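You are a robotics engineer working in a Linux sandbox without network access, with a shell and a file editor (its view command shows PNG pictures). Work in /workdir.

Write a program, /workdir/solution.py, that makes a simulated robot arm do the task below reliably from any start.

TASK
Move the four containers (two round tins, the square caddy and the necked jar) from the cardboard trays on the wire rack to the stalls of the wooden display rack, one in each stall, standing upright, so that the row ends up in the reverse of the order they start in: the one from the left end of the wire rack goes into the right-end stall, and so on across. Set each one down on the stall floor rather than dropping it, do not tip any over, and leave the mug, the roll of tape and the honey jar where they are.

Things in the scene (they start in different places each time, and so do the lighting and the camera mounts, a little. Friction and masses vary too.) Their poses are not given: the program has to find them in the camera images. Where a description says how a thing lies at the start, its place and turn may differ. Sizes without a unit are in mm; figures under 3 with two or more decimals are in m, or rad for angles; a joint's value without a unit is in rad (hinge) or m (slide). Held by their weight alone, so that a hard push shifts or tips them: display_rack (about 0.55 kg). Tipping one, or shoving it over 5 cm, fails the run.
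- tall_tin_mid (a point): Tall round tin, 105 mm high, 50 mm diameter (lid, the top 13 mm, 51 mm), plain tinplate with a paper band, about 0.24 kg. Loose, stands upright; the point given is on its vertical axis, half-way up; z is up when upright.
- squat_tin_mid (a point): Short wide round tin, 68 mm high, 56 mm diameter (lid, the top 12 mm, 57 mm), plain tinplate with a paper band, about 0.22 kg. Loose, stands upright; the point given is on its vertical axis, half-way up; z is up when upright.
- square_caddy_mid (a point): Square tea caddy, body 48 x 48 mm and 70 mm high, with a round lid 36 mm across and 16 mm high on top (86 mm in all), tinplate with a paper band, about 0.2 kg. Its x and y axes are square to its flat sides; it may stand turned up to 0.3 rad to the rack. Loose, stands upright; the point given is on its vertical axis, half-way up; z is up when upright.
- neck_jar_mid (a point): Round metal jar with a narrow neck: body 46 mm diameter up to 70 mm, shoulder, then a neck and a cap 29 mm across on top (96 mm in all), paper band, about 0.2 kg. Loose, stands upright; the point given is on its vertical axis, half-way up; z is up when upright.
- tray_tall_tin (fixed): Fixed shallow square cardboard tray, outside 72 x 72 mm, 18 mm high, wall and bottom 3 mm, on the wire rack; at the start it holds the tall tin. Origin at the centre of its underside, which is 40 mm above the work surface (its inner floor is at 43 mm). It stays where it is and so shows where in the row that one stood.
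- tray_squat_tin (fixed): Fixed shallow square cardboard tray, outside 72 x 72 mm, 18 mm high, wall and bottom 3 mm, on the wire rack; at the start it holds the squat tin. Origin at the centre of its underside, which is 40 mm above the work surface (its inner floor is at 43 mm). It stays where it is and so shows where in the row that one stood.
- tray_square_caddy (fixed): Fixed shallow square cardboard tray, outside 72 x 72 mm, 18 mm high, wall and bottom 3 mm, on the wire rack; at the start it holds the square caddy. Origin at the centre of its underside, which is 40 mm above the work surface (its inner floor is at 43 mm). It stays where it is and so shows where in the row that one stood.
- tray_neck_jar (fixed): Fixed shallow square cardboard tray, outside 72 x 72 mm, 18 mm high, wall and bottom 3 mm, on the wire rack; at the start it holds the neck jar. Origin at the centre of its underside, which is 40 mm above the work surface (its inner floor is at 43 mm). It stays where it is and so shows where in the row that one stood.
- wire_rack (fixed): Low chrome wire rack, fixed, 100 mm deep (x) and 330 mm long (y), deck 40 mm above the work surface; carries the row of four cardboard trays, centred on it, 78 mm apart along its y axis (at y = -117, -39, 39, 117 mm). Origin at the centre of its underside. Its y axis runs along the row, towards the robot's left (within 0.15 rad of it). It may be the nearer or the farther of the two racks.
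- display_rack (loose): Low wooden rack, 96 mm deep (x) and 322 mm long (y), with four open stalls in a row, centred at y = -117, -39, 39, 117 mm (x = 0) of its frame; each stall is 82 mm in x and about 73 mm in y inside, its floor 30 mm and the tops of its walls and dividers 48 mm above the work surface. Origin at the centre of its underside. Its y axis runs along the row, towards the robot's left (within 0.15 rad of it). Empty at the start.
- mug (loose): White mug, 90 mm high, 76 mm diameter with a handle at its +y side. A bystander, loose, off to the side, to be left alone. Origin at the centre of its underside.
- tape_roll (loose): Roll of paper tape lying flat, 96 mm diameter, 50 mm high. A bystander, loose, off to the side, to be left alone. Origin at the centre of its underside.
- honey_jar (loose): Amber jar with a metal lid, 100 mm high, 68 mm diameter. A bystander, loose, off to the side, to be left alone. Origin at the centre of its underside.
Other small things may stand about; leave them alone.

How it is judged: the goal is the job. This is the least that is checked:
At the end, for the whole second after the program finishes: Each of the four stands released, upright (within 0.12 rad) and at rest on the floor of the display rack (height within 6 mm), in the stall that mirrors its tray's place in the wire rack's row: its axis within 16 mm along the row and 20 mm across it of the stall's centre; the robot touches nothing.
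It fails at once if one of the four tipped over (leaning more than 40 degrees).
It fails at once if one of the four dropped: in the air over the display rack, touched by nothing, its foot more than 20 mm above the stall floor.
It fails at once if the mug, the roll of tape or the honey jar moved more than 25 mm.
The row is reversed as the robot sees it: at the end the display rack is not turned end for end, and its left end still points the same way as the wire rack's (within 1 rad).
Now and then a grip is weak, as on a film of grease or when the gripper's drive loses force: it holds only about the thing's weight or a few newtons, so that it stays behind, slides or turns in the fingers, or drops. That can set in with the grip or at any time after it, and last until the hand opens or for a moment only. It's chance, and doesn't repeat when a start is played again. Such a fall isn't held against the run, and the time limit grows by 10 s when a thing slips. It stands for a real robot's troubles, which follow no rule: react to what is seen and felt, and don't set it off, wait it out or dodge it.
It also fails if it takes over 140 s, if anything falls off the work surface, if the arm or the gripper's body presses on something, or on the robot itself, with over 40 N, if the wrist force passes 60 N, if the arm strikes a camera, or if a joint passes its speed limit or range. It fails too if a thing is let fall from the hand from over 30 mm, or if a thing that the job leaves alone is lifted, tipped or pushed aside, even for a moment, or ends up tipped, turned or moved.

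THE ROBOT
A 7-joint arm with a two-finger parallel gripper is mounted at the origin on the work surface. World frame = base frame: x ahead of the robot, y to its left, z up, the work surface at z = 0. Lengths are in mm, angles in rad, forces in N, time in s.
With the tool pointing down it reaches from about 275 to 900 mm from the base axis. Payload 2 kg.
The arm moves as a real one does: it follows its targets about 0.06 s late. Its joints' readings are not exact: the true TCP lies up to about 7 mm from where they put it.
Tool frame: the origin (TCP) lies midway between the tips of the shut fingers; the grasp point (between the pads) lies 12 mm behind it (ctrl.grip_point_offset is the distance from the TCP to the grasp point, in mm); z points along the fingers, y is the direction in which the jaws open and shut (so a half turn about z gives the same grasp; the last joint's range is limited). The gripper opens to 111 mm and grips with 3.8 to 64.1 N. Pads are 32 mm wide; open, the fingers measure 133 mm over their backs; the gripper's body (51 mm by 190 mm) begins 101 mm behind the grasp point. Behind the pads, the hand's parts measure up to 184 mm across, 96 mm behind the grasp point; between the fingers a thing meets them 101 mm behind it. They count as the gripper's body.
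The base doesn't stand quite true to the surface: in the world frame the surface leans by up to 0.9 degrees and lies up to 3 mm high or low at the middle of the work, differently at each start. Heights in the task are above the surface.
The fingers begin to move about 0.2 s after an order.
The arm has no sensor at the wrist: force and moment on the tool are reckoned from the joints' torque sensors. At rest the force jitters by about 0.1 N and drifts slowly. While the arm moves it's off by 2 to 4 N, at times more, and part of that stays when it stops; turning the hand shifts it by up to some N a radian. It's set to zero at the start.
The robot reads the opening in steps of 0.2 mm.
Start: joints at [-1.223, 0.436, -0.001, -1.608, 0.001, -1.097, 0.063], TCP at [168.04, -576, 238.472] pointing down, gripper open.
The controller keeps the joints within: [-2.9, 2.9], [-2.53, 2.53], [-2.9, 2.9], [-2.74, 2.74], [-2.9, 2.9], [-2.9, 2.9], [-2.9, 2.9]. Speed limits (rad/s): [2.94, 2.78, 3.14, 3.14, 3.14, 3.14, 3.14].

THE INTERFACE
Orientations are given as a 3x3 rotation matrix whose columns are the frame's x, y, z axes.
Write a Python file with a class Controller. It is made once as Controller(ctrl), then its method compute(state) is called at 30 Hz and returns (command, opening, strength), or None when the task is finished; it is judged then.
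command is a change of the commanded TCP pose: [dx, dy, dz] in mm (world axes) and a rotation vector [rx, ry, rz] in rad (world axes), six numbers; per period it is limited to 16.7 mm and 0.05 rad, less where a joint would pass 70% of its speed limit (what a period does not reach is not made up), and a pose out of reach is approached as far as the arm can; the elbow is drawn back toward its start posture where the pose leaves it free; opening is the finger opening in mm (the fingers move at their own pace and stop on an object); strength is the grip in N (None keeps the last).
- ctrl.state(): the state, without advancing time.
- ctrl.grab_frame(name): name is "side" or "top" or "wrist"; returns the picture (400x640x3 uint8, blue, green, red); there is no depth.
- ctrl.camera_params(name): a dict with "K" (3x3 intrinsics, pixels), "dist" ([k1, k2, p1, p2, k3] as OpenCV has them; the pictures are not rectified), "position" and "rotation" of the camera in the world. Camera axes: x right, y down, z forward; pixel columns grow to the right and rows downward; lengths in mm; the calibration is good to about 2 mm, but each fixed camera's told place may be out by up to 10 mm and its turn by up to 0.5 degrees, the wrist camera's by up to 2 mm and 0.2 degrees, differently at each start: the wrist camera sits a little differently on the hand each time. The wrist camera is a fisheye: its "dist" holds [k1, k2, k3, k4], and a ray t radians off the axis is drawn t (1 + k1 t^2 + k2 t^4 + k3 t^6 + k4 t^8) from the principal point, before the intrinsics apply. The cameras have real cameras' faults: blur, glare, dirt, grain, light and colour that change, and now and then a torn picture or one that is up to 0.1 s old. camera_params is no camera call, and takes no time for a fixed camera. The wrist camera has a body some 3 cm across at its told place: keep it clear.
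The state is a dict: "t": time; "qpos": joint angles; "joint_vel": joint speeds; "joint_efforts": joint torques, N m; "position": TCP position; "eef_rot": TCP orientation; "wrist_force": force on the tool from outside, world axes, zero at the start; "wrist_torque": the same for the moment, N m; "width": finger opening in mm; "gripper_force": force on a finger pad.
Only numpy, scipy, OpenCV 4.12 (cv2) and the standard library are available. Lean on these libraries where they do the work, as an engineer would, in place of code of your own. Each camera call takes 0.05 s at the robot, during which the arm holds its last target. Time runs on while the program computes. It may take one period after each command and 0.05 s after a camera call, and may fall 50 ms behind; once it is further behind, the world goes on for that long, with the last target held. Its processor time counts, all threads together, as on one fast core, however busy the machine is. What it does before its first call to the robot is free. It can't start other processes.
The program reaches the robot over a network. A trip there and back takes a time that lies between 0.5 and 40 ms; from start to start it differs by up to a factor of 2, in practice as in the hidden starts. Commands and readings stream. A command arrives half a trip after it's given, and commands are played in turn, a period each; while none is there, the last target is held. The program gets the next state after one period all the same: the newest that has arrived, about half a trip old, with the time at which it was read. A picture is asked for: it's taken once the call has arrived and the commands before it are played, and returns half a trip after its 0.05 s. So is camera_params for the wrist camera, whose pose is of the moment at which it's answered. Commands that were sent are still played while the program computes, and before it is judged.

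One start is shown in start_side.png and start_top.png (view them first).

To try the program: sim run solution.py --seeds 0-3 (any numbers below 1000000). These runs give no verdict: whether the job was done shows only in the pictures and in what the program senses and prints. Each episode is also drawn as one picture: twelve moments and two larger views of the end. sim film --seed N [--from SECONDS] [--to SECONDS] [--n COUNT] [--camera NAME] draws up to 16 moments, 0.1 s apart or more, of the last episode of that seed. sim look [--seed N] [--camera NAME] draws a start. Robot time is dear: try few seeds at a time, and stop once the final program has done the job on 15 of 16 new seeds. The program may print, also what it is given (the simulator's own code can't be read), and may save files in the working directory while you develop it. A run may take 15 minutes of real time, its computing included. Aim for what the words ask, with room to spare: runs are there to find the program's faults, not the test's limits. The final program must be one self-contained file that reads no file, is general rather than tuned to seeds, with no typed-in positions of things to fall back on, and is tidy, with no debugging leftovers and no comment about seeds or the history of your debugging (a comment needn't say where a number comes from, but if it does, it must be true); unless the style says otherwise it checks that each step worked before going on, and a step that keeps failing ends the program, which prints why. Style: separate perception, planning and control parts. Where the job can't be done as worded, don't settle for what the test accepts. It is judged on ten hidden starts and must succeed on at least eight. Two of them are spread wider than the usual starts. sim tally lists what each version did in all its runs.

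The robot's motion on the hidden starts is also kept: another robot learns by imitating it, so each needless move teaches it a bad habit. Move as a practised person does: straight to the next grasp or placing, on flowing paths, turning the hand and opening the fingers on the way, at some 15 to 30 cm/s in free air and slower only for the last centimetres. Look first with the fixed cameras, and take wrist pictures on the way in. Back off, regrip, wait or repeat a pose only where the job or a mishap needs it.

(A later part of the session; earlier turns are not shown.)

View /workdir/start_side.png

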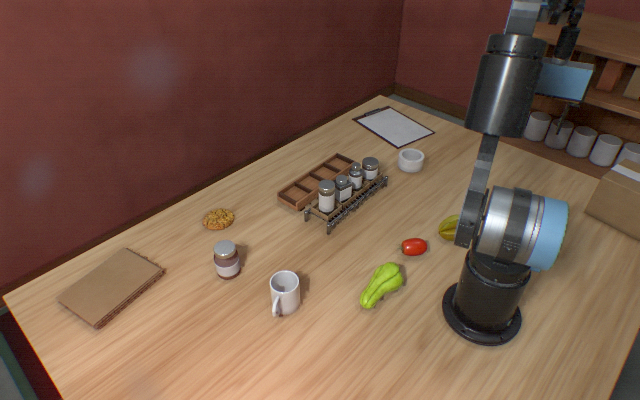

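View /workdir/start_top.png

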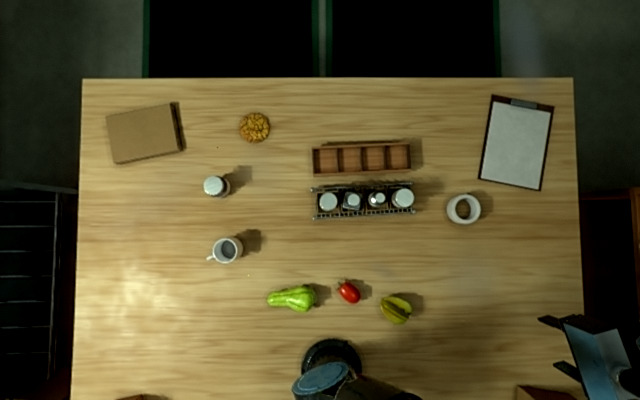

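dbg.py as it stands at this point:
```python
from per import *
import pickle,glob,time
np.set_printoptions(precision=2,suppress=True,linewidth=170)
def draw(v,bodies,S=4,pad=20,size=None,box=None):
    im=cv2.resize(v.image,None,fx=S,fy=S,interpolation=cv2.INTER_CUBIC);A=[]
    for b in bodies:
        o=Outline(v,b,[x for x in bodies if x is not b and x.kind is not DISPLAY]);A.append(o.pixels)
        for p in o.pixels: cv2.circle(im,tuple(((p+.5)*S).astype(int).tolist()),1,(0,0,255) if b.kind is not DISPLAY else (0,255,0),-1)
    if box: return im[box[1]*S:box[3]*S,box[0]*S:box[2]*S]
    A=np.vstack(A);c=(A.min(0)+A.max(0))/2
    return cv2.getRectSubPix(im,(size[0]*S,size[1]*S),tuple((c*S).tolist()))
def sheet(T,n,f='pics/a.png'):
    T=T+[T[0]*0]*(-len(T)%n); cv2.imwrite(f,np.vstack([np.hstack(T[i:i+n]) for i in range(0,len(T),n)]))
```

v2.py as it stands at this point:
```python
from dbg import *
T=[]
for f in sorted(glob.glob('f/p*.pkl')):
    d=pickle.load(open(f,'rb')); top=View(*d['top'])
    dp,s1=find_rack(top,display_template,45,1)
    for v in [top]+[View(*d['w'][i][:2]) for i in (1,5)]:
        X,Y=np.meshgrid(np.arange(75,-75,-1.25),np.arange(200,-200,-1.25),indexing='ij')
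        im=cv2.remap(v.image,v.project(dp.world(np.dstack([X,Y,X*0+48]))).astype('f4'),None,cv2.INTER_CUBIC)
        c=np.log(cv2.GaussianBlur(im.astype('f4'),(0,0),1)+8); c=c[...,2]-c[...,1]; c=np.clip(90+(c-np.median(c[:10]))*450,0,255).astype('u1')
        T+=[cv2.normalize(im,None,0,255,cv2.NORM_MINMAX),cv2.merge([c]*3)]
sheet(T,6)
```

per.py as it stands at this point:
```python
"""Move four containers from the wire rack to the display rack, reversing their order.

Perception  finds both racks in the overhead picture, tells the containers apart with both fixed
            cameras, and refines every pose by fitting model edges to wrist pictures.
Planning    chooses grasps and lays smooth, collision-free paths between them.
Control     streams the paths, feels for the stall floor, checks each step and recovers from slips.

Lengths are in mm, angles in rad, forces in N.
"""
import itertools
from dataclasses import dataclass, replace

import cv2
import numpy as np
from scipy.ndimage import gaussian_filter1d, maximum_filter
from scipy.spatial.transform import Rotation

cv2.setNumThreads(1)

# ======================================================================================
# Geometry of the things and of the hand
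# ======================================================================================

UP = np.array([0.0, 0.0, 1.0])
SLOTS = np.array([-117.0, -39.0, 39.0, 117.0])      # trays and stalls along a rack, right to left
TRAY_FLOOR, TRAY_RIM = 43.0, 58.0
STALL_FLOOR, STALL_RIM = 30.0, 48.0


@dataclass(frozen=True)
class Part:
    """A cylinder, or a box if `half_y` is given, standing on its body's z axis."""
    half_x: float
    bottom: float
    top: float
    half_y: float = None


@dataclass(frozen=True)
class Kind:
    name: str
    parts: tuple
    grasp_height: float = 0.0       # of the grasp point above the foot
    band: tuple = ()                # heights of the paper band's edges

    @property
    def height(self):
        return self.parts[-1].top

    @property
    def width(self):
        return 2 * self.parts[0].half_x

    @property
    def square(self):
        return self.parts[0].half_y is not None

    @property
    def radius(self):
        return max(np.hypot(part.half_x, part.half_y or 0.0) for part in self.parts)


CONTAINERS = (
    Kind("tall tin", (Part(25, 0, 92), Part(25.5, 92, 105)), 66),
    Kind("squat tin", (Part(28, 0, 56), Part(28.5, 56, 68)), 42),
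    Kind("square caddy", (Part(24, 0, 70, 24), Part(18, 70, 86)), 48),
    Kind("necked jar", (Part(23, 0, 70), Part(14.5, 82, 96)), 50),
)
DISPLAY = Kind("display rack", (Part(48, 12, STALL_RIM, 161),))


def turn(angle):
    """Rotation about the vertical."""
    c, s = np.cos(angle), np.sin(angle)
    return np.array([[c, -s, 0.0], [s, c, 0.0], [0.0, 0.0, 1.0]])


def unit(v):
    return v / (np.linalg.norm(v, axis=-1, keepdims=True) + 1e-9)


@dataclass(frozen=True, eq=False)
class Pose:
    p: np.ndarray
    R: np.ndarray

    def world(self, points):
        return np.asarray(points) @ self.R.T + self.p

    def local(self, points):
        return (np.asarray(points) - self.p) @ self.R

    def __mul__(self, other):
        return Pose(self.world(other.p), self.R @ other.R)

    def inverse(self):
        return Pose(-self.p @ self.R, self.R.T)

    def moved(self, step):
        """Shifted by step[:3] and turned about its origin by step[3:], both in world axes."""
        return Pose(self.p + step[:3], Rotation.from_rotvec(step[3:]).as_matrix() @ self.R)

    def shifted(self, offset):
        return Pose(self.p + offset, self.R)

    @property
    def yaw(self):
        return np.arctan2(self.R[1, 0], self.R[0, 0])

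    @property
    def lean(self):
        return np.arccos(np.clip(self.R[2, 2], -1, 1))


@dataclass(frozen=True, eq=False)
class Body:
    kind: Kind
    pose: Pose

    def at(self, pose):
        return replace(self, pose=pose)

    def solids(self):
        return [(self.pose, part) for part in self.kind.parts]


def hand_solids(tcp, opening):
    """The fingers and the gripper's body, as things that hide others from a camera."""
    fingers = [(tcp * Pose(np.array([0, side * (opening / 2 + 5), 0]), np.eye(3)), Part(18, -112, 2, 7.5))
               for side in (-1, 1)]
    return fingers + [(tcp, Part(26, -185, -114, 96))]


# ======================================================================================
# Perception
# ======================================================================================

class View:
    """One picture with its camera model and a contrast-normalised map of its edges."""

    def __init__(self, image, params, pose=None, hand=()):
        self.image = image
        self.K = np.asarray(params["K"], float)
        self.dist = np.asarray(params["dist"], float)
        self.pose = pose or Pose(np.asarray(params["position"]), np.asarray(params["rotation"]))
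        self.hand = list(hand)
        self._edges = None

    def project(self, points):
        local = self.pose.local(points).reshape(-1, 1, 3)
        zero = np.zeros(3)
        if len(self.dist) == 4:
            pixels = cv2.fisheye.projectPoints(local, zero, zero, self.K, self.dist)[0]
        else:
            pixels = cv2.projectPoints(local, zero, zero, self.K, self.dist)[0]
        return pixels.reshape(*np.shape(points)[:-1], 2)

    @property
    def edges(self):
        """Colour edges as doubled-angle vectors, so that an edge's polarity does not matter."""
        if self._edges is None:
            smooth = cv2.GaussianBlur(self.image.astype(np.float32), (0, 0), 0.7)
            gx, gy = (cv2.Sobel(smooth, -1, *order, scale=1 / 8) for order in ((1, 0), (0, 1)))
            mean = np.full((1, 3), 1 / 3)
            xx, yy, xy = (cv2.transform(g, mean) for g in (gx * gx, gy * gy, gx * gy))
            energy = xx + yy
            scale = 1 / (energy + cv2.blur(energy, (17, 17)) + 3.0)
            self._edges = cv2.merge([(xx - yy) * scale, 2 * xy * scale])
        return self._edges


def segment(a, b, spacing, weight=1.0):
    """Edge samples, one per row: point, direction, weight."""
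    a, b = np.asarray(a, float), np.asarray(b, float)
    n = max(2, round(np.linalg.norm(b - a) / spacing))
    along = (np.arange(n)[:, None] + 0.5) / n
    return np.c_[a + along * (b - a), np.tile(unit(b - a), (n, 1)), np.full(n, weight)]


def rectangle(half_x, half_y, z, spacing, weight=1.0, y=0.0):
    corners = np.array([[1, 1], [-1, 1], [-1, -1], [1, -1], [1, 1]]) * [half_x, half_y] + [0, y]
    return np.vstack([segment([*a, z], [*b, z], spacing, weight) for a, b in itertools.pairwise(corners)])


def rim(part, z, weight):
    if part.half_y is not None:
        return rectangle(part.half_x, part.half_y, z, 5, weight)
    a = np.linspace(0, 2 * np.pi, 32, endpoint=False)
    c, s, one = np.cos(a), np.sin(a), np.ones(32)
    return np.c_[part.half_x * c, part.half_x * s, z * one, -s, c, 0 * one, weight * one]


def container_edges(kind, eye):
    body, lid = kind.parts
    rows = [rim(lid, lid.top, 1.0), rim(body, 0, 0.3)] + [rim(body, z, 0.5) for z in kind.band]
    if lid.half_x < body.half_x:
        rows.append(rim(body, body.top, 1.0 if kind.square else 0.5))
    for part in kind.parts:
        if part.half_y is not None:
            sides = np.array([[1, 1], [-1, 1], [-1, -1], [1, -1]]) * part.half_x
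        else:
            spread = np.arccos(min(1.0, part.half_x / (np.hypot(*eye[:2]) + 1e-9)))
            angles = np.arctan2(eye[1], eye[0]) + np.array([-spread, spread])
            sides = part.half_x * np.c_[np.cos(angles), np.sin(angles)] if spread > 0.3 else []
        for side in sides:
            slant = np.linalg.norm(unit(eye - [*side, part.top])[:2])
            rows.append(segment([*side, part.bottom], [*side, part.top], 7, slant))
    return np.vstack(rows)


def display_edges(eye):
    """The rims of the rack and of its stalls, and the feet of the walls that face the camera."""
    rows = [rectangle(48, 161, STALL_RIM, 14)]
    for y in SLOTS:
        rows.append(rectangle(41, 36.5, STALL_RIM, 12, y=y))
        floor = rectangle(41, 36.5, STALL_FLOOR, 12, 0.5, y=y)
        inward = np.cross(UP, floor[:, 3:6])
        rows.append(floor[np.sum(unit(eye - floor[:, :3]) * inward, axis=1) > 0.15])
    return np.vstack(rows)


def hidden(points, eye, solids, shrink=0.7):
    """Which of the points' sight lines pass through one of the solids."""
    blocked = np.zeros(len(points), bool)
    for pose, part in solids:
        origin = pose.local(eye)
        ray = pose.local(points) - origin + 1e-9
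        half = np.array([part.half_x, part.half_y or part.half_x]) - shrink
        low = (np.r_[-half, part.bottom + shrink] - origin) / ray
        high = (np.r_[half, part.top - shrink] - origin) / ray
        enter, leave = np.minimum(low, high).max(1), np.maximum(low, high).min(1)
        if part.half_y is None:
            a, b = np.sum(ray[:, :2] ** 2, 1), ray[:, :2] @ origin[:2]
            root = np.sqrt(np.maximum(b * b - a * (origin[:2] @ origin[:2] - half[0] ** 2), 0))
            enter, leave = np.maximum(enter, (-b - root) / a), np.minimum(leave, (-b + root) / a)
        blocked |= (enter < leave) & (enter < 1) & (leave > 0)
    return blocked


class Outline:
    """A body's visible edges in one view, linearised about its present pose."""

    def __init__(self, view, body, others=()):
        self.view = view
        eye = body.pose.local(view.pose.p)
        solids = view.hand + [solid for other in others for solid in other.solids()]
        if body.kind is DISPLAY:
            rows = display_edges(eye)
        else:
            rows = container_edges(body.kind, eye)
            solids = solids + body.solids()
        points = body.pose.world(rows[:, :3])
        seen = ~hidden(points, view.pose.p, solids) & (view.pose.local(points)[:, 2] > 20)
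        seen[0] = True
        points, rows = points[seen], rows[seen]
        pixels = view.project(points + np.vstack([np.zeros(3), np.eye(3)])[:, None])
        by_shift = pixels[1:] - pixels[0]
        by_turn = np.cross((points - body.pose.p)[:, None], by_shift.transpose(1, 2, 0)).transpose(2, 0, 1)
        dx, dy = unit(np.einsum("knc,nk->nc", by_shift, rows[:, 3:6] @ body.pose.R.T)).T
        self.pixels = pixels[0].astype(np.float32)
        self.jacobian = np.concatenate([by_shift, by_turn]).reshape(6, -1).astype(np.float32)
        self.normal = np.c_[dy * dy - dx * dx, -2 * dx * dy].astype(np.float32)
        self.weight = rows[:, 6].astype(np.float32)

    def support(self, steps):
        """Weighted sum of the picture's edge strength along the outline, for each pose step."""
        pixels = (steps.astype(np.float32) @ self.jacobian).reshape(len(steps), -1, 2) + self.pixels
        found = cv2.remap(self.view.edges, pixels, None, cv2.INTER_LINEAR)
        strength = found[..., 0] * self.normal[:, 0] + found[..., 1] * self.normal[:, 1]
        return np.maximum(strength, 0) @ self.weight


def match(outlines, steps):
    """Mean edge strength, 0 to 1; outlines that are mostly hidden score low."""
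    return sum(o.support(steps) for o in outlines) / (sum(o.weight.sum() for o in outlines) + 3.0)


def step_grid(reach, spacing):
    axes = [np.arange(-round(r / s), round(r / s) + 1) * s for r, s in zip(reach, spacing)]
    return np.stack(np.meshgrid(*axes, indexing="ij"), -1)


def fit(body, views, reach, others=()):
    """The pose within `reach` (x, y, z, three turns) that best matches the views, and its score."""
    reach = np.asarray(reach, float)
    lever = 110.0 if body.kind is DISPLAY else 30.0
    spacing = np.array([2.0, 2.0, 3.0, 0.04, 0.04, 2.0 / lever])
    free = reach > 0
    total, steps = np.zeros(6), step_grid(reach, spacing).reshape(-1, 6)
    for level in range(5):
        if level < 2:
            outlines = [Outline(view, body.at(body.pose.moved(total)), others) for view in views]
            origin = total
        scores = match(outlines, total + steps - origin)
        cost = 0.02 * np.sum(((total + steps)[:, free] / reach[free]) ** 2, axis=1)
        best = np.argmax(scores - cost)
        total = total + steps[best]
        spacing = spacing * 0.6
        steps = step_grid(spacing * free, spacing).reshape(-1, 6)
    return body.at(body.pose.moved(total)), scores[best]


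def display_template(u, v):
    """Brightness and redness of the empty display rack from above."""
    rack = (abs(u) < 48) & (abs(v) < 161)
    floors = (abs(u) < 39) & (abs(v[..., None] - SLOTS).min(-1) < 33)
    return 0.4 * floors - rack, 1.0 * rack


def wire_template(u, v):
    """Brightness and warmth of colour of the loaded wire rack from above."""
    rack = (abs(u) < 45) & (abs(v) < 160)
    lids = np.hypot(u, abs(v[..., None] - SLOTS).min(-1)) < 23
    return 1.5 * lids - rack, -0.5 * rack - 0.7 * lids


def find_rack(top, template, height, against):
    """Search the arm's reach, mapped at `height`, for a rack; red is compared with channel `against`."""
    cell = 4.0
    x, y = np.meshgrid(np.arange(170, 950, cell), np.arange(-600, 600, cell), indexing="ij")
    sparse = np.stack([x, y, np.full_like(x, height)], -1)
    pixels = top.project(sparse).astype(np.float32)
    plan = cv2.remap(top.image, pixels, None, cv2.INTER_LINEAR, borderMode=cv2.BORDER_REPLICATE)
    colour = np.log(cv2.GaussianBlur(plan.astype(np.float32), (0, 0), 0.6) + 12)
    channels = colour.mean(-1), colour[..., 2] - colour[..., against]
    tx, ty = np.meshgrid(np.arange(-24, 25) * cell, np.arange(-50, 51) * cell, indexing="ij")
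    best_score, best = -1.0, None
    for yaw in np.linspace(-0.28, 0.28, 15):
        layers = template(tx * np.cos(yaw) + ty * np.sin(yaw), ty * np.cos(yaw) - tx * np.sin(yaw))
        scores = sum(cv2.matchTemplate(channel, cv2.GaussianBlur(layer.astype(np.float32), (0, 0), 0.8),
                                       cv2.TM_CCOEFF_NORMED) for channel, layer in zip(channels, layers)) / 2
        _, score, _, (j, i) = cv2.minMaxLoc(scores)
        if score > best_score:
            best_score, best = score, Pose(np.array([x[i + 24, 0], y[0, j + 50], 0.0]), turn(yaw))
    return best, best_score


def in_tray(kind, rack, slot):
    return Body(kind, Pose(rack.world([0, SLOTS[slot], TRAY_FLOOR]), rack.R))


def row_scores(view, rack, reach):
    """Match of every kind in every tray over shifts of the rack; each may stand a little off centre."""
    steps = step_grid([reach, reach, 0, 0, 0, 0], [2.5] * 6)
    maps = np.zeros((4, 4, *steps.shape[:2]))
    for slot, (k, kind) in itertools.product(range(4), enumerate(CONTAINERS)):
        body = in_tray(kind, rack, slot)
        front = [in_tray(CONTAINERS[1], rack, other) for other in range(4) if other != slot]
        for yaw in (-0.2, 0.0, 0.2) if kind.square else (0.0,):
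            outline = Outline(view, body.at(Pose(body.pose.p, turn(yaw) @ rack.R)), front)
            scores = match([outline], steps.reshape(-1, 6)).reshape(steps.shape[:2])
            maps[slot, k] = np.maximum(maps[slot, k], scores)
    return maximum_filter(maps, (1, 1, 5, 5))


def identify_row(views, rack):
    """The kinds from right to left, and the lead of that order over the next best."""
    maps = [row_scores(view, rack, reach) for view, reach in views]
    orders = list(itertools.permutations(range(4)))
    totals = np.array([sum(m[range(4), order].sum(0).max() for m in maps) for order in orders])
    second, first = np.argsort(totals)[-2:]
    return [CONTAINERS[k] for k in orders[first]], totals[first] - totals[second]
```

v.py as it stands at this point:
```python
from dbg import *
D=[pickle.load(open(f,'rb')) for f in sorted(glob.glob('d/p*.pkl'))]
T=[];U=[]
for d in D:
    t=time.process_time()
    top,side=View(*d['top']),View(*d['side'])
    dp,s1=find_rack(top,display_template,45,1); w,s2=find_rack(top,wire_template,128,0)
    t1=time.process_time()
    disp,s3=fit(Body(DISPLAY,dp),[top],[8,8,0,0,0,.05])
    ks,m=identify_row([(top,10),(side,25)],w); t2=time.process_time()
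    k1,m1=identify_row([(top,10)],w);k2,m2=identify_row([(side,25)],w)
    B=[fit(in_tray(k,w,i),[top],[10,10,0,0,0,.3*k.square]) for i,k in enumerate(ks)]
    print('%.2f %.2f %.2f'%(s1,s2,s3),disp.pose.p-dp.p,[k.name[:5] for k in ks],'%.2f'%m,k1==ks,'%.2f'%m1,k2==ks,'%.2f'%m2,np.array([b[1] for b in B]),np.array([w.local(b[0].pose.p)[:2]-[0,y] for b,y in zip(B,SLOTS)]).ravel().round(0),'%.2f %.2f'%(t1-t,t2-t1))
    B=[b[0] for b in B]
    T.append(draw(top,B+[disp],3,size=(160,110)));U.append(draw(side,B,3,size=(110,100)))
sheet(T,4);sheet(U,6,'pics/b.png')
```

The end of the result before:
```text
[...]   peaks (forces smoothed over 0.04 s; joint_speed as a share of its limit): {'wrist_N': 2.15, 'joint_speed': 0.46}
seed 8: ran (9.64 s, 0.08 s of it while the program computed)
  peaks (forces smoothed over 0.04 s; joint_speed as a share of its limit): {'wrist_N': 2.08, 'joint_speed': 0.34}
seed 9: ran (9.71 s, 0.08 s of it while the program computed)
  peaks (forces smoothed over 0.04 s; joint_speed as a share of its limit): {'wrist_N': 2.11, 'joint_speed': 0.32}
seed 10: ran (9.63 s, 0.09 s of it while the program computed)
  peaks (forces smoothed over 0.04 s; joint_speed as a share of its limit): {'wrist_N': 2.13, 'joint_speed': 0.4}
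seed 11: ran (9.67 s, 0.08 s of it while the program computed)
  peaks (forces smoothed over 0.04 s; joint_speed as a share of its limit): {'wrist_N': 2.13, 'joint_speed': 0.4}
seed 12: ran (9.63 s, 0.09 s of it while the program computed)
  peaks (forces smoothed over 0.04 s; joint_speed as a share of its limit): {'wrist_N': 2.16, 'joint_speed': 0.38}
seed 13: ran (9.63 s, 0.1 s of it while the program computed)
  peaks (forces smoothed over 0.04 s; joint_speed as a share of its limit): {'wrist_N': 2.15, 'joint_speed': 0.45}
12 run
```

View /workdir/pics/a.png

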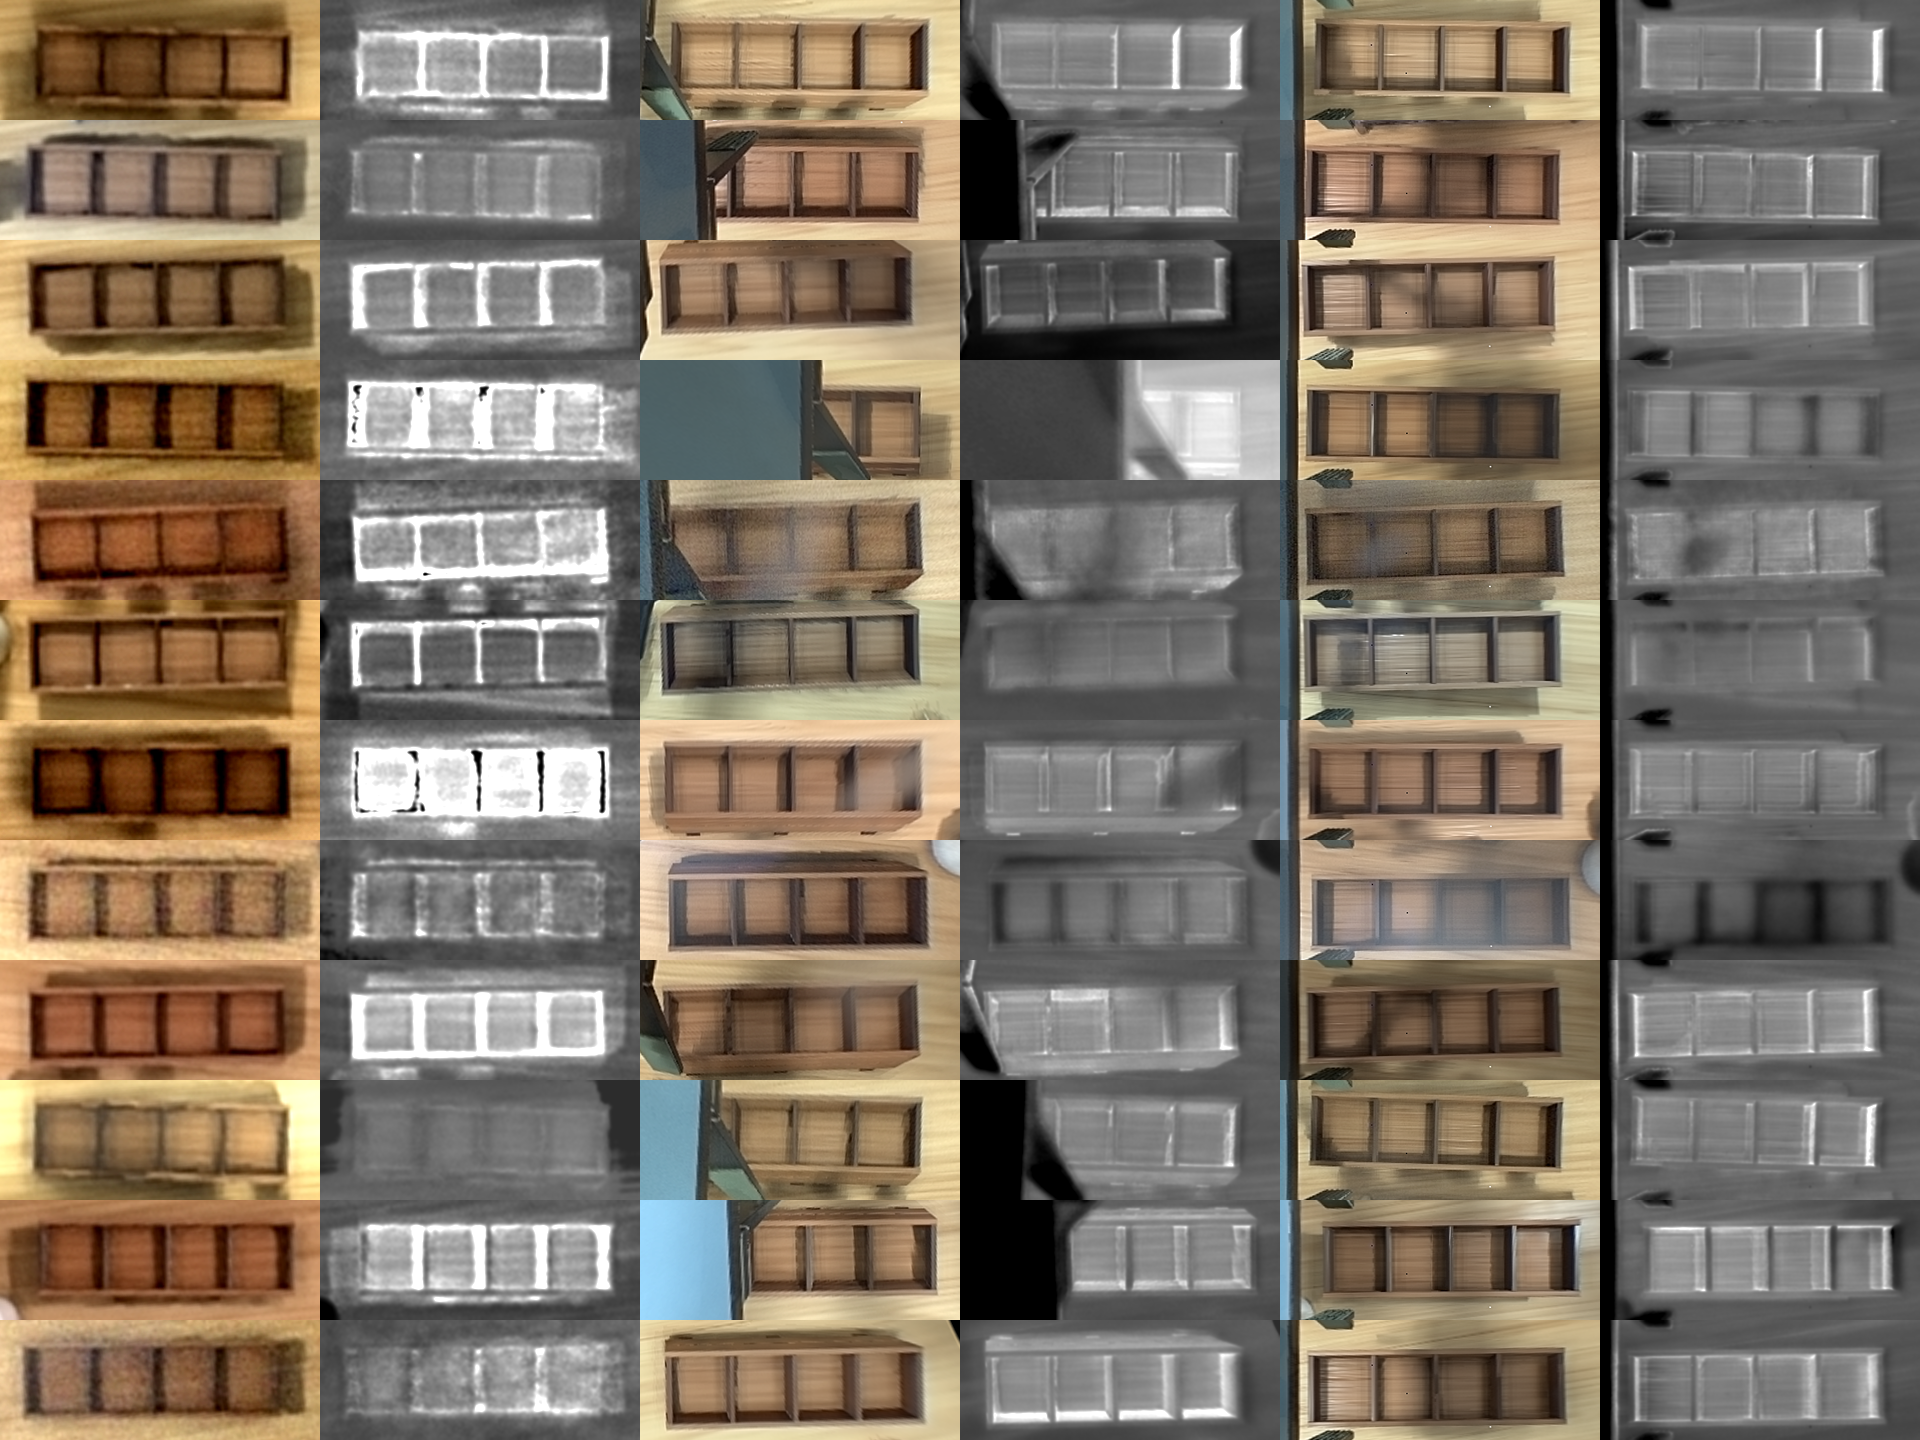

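```bash
cd /workdir; python3 - <<'E'
s=open('per.py').read()
a=s.index('    @property\n    def edges'); b=s.index('def segment')
s=s[:a]+'''    @cached_property
    def edges(self):
        """Colour edges as doubled-angle vectors, so that an edge's polarity does not matter."""
        gx, gy = gradient(self.image.astype(np.float32))
        xx, yy, xy = (cv2.transform(g, MEAN_COLOUR) for g in (gx * gx, gy * gy, gx * gy))
        energy = xx + yy
        scale = 1 / (energy + cv2.blur(energy, (17, 17)) + 3.0)
        return cv2.merge([(xx - yy) * scale, 2 * xy * scale])

    @cached_property
    def slopes(self):
        """Brightness edges as vectors that point to the brighter side."""
        gx, gy = gradient(cv2.transform(self.image.astype(np.float32), MEAN_COLOUR))
        energy = gx * gx + gy * gy
        scale = 1 / np.sqrt(energy + 2 * cv2.blur(energy, (17, 17)) + 2.0)
        return cv2.merge([gx * scale, gy * scale])


'''+s[b:]
s=s.replace("        self._edges = None\n","").replace("import dataclass, replace\n","import dataclass, replace\nfrom functools import cached_property\n")
s=s.replace('class View:','''MEAN_COLOUR = np.full((1, 3), 1 / 3)


def gradient(image):
    smooth = cv2.GaussianBlur(image, (0, 0), 0.7)
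    return cv2.Sobel(smooth, -1, 1, 0, scale=1 / 8), cv2.Sobel(smooth, -1, 0, 1, scale=1 / 8)


class View:''')
a=s.index('def display_edges'); b=s.index('def hidden')
s=s[:a]+'''def display_edges(eye):
    """The rack's edges; the weight is positive where the outer side of an edge is the brighter.

    The rack is darker than the table, and its inner walls are darker than its rim and its floor.
    """
    def facing(rows):
        return np.sum(unit(eye - rows[:, :3]) * np.cross(rows[:, 3:6], UP), axis=1)

    outer = rectangle(48, 161, STALL_RIM, 10)
    rims = np.vstack([rectangle(41, 36.5, STALL_RIM, 12, 1.0, y) for y in SLOTS])
    feet = np.vstack([rectangle(41, 36.5, STALL_FLOOR, 12, -0.5, y) for y in SLOTS])
    return np.vstack([outer[facing(outer) < 0.05], rims[facing(rims) < -0.1], feet[facing(feet) < -0.1],
                      rims[facing(rims) > 0] * [1, 1, 1, 1, 1, 1, -0.3]])


'''+s[b:]
s=s.replace('''        self.normal = np.c_[dy * dy - dx * dx, -2 * dx * dy].astype(np.float32)
        self.weight = rows[:, 6].astype(np.float32)
''','''        if body.kind is DISPLAY:
            self.field, normal = view.slopes, np.c_[-dy, dx] * np.sign(rows[:, 6:])
        else:
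            self.field, normal = view.edges, np.c_[dy * dy - dx * dx, -2 * dx * dy]
        self.normal = normal.astype(np.float32)
        self.weight = abs(rows[:, 6]).astype(np.float32)
''').replace("        self.view = view\n","").replace("cv2.remap(self.view.edges,","cv2.remap(self.field,")
open('per.py','w').write(s)
E
cat > v2.py <<'E'
from dbg import *
T=[];U=[]
for f in sorted(glob.glob('f/p*.pkl')):
    d=pickle.load(open(f,'rb')); top=View(*d['top']);side=View(*d['side'])
    dp,s1=find_rack(top,display_template,45,1); w,s2=find_rack(top,wire_template,115,0)
    ks,m=identify_row([(top,10),(side,25)],w)
    dt,s=fit(Body(DISPLAY,dp),[top],[8,8,0,0,0,.05])
    B0=[fit(in_tray(k,w,i),[top],[12,12,0,0,0,.3*k.square])[0] for i,k in enumerate(ks)]
    V=[View(im,p,hand=hand_solids(Pose(st['position'],st['eef_rot']),st['width'])) for im,p,st in d['w']]
    t=time.process_time()
    st=step_grid([24,24,12,0,0,0],[2,2,4,1,1,1]).reshape(-1,6)
    sc=match([Outline(V[0],b,[o for o in B0 if o is not b]) for b in B0],st); sh=st[sc.argmax()]
    print('shift',sh[:3],'%.2f'%sc.max(),'%.2f'%(time.process_time()-t))
    B=[b.at(b.pose.moved(sh)) for b in B0]
    for i in (3,2):
      s=''
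      for vs in (V[:1],V[1:2],V[:3]):
        b,q=fit(B[i],vs,[6,6,6,0,0,.2*B[i].kind.square],[o for o in B if o is not B[i]]); s+=' %s %.2f %.2f'%(b.pose.p-B[i].pose.p,b.pose.yaw-B[i].pose.yaw,q)
      print('   ',ks[i].name[:6],s)
    dt=dt.at(dt.pose.moved(sh))
    ref,q=fit(dt,[V[i] for i in (0,1,3,4,5)],[10,10,9,0,0,.04],B)
    s='    disp %s %.3f %.2f |'%(ref.pose.p-dt.pose.p,ref.pose.yaw-dt.pose.yaw,q)
    for i in (0,1,3,4,5):
        t=time.process_time();b,q=fit(dt,[V[i]],[8,8,6,0,0,.02],B); s+=' %s %.2f'%((b.pose.p-ref.pose.p).round(0),q)
    print(s,'%.2f'%(time.process_time()-t))
    B=[fit(b,V[:3],[6,6,6,0,0,.2*b.kind.square],[o for o in B if o is not b])[0] for b in B]
    T.append(draw(V[1],B+[ref],2,box=(160,20,480,250)));U.append(draw(V[5],[ref],3,box=(260,70,380,250)))
sheet(T,3);sheet(U,6,'pics/b.png')
E
python3 v2.py
```

View /workdir/pics/a.png

```text
shift [8 2 4] 0.45 0.14
    tall t  [-0.55  0.54 -3.38] 0.00 0.54 [-0.29  2.   -1.59] 0.00 0.48 [-1.03  1.26 -2.08] 0.00 0.49
    squat   [-0.46 -0.43 -4.16] 0.00 0.74 [ 0.72  0.74 -5.12] 0.00 0.74 [ 0.    0.55 -5.57] 0.00 0.74
    disp [ 4.43  2.55 -2.57] -0.002 0.38 | [-6. -1. -2.] 0.49 [ 1. -0. -0.] 0.57 [-6.  2.  1.] 0.34 [ 1. -0. -1.] 0.43 [-0. -4. -3.] 0.38 0.06
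shift [2 2 0] 0.46 0.11
    tall t  [-1.74  1.28 -3.12] 0.00 0.59 [-1.57  2.26  0.88] 0.00 0.41 [-1.83  1.31 -0.88] 0.00 0.49
    squat   [-0.91 -0.29 -3.16] 0.00 0.70 [ 0.    0.46 -3.72] 0.00 0.65 [-0.65  0.43 -4.24] 0.00 0.67
    disp [-10.     2.    -1.85] 0.010 0.48 | [0. 0. 0.] 0.55 [1. 1. 1.] 0.57 [ 7. -1.  1.] 0.47 [ 2. -0.  2.] 0.49 [ 6. -3. -0.] 0.37 0.05
shift [ 0  8 -4] 0.45 0.12
    square  [ 0.43 -0.55 -0.38] 0.04 0.41 [ 0.26  3.74 -1.41] 0.15 0.38 [0.26 0.26 0.33] 0.02 0.35
    squat   [ 0.    1.83 -0.26] 0.00 0.59 [0.43 3.26 1.27] 0.00 0.57 [0.   3.06 1.2 ] 0.00 0.55
    disp [ 7.83  2.48 -0.39] 0.007 0.49 | [-2. -0. -1.] 0.58 [-1.  0. -1.] 0.59 [0. 1. 1.] 0.42 [1. 1. 0.] 0.41 [-1. -2.  0.] 0.48 0.06
shift [-8  4 -4] 0.43 0.14
    squat   [ 0.17  0.72 -3.14] 0.00 0.67 [ 0.94  2.46 -1.34] 0.00 0.62 [ 0.26  1.71 -1.92] 0.00 0.61
    necked  [ 0.65 -2.26 -1.37] 0.00 0.48 [ 1.83 -1.54 -1.66] 0.00 0.51 [ 1.03 -1.28 -0.07] 0.00 0.44
    disp [-0.74  2.72  3.82] -0.005 0.48 | [ 0. -2. -3.] 0.52 [ 2. -0. -0.] 0.57 [ 0.  1. -1.] 0.52 [0. 1. 0.] 0.49 [-1. -3. -3.] 0.52 0.08
shift [4 6 0] 0.50 0.15
    square  [-0.55  1.06  0.76] -0.01 0.43 [ 0.    0.8  -0.12] -0.02 0.51 [-0.17  1.28 -0.88] -0.07 0.42
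    necked  [ 0.    0.46 -0.39] 0.00 0.47 [ 0.72  1.45 -1.34] 0.00 0.51 [-0.43  1.09  0.32] 0.00 0.45
    disp [4.94 2.72 2.28] 0.017 0.43 | [-5. -1. -2.] 0.46 [ 2. -0. -1.] 0.54 [-5.  2. -2.] 0.35 [ 1. -0. -1.] 0.45 [-0. -3. -2.] 0.47 0.05
shift [2 6 0] 0.46 0.11
    square  [-0.72 -0.26  1.04] -0.13 0.42 [-0.43 -0.37 -0.92] -0.15 0.42 [-0.65 -0.26 -0.76] -0.15 0.40
    tall t  [-0.74 -0.55 -1.24] 0.00 0.65 [-0.17  0.91  2.06] 0.00 0.70 [-0.46  0.46  1.34] 0.00 0.62
    disp [ 2.91  1.45 -0.39] -0.002 0.39 | [5. 0. 1.] 0.48 [5. 2. 1.] 0.59 [0. 2. 1.] 0.39 [1. 1. 1.] 0.40 [-0. -2. -0.] 0.43 0.05
shift [ 0  8 -4] 0.54 0.11
    necked  [0.91 2.   0.  ] 0.00 0.51 [1.23 4.11 0.92] 0.00 0.51 [ 0.17  1.45 -0.26] 0.00 0.46
    square  [ 0.26  0.43 -3.39] 0.02 0.58 [ 1.09  1.26 -1.63] 0.02 0.57 [ 0.29  1.03 -2.06] 0.03 0.52
    disp [6.26 3.46 4.54] 0.005 0.45 | [-0. -2. -3.] 0.58 [ 1. -0.  0.] 0.60 [ 1.  2. -4.] 0.37 [ 1. -0. -2.] 0.43 [-1. -4. -4.] 0.47 0.05
shift [-8 -2  0] 0.45 0.10
    squat   [-1.06  2.46 -4.34] 0.00 0.68 [0.26 3.57 1.73] 0.00 0.53 [-1.45  3.2  -4.37] 0.00 0.58
    necked  [-0.94 -0.26 -2.86] 0.00 0.47 [ 0.    1.26 -2.57] 0.00 0.53 [-0.72  1.2  -2.47] 0.00 0.45
    disp [-6.65  2.    3.  ] 0.020 0.46 | [-2. -1. -3.] 0.54 [-1.  0. -1.] 0.56 [ 2.  2. -2.] 0.50 [ 2.  0. -0.] 0.53 [-2. -4. -2.] 0.53 0.05
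shift [2 4 0] 0.48 0.11
    square  [ 0.46  0.72 -1.34] -0.06 0.42 [ 0.72  0.43 -2.12] -0.04 0.42 [ 0.17  0.43 -2.12] -0.05 0.40
    tall t  [ 0.55  0.   -1.15] 0.00 0.71 [0.77 1.23 0.  ] 0.00 0.72 [ 0.46  1.03 -0.94] 0.00 0.69
    disp [ 5.74  2.91 -0.43] 0.013 0.41 | [ 0. -1. -1.] 0.54 [ 2.  0. -1.] 0.55 [-5.  2. -1.] 0.33 [ 2.  0. -2.] 0.38 [ 0. -4. -3.] 0.40 0.05
shift [10  6 -4] 0.48 0.13
    squat   [ 0.26  2.26 -2.24] 0.00 0.54 [ 0.43  2.72 -2.12] 0.00 0.56 [-0.48  2.43 -1.73] 0.00 0.51
    square  [ 0.91  0.29 -5.06] -0.05 0.53 [ 2.    1.35 -6.  ] -0.06 0.51 [ 0.43  0.91 -3.39] -0.06 0.46
    disp [ 1.17 -0.26  1.89] -0.002 0.40 | [-1. -1. -2.] 0.49 [ 1. -0. -2.] 0.57 [ 8. -0.  2.] 0.39 [ 1. -0. -2.] 0.37 [ 0. -4. -3.] 0.43 0.05
shift [ 2 -2  4] 0.50 0.11
    necked  [-1.57  2.   -3.  ] 0.00 0.55 [-0.91  4.55 -3.82] 0.00 0.47 [-2.17  2.55 -2.23] 0.00 0.47
    square  [ 0.26  0.97 -4.11] -0.05 0.52 [ 0.91  2.46 -4.37] -0.05 0.58 [ 0.29  2.26 -3.04] -0.06 0.50
    disp [ 3.52 -8.97 -3.26] 0.007 0.42 | [ 0. -0. -0.] 0.51 [1. 0. 0.] 0.54 [-6.  9.  5.] 0.43 [0. 9. 7.] 0.38 [-2.  0.  5.] 0.43 0.06
shift [-10  -4  -4] 0.53 0.13
    necked  [-0.72  0.85  0.92] 0.00 0.54 [-0.17  5.11  0.53] 0.00 0.49 [-1.09  2.26  1.41] 0.00 0.46
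    square  [ 0.91 -0.91 -3.46] -0.00 0.50 [0.72 1.83 1.54] -0.03 0.57 [ 0.46  1.09 -0.53] -0.02 0.47
    disp [4.17 3.52 6.26] 0.012 0.53 | [-3. -2. -3.] 0.59 [-3. -0. -3.] 0.61 [ 2.  0. -3.] 0.52 [2. 0. 0.] 0.57 [-1. -2. -2.] 0.58 0.05
```

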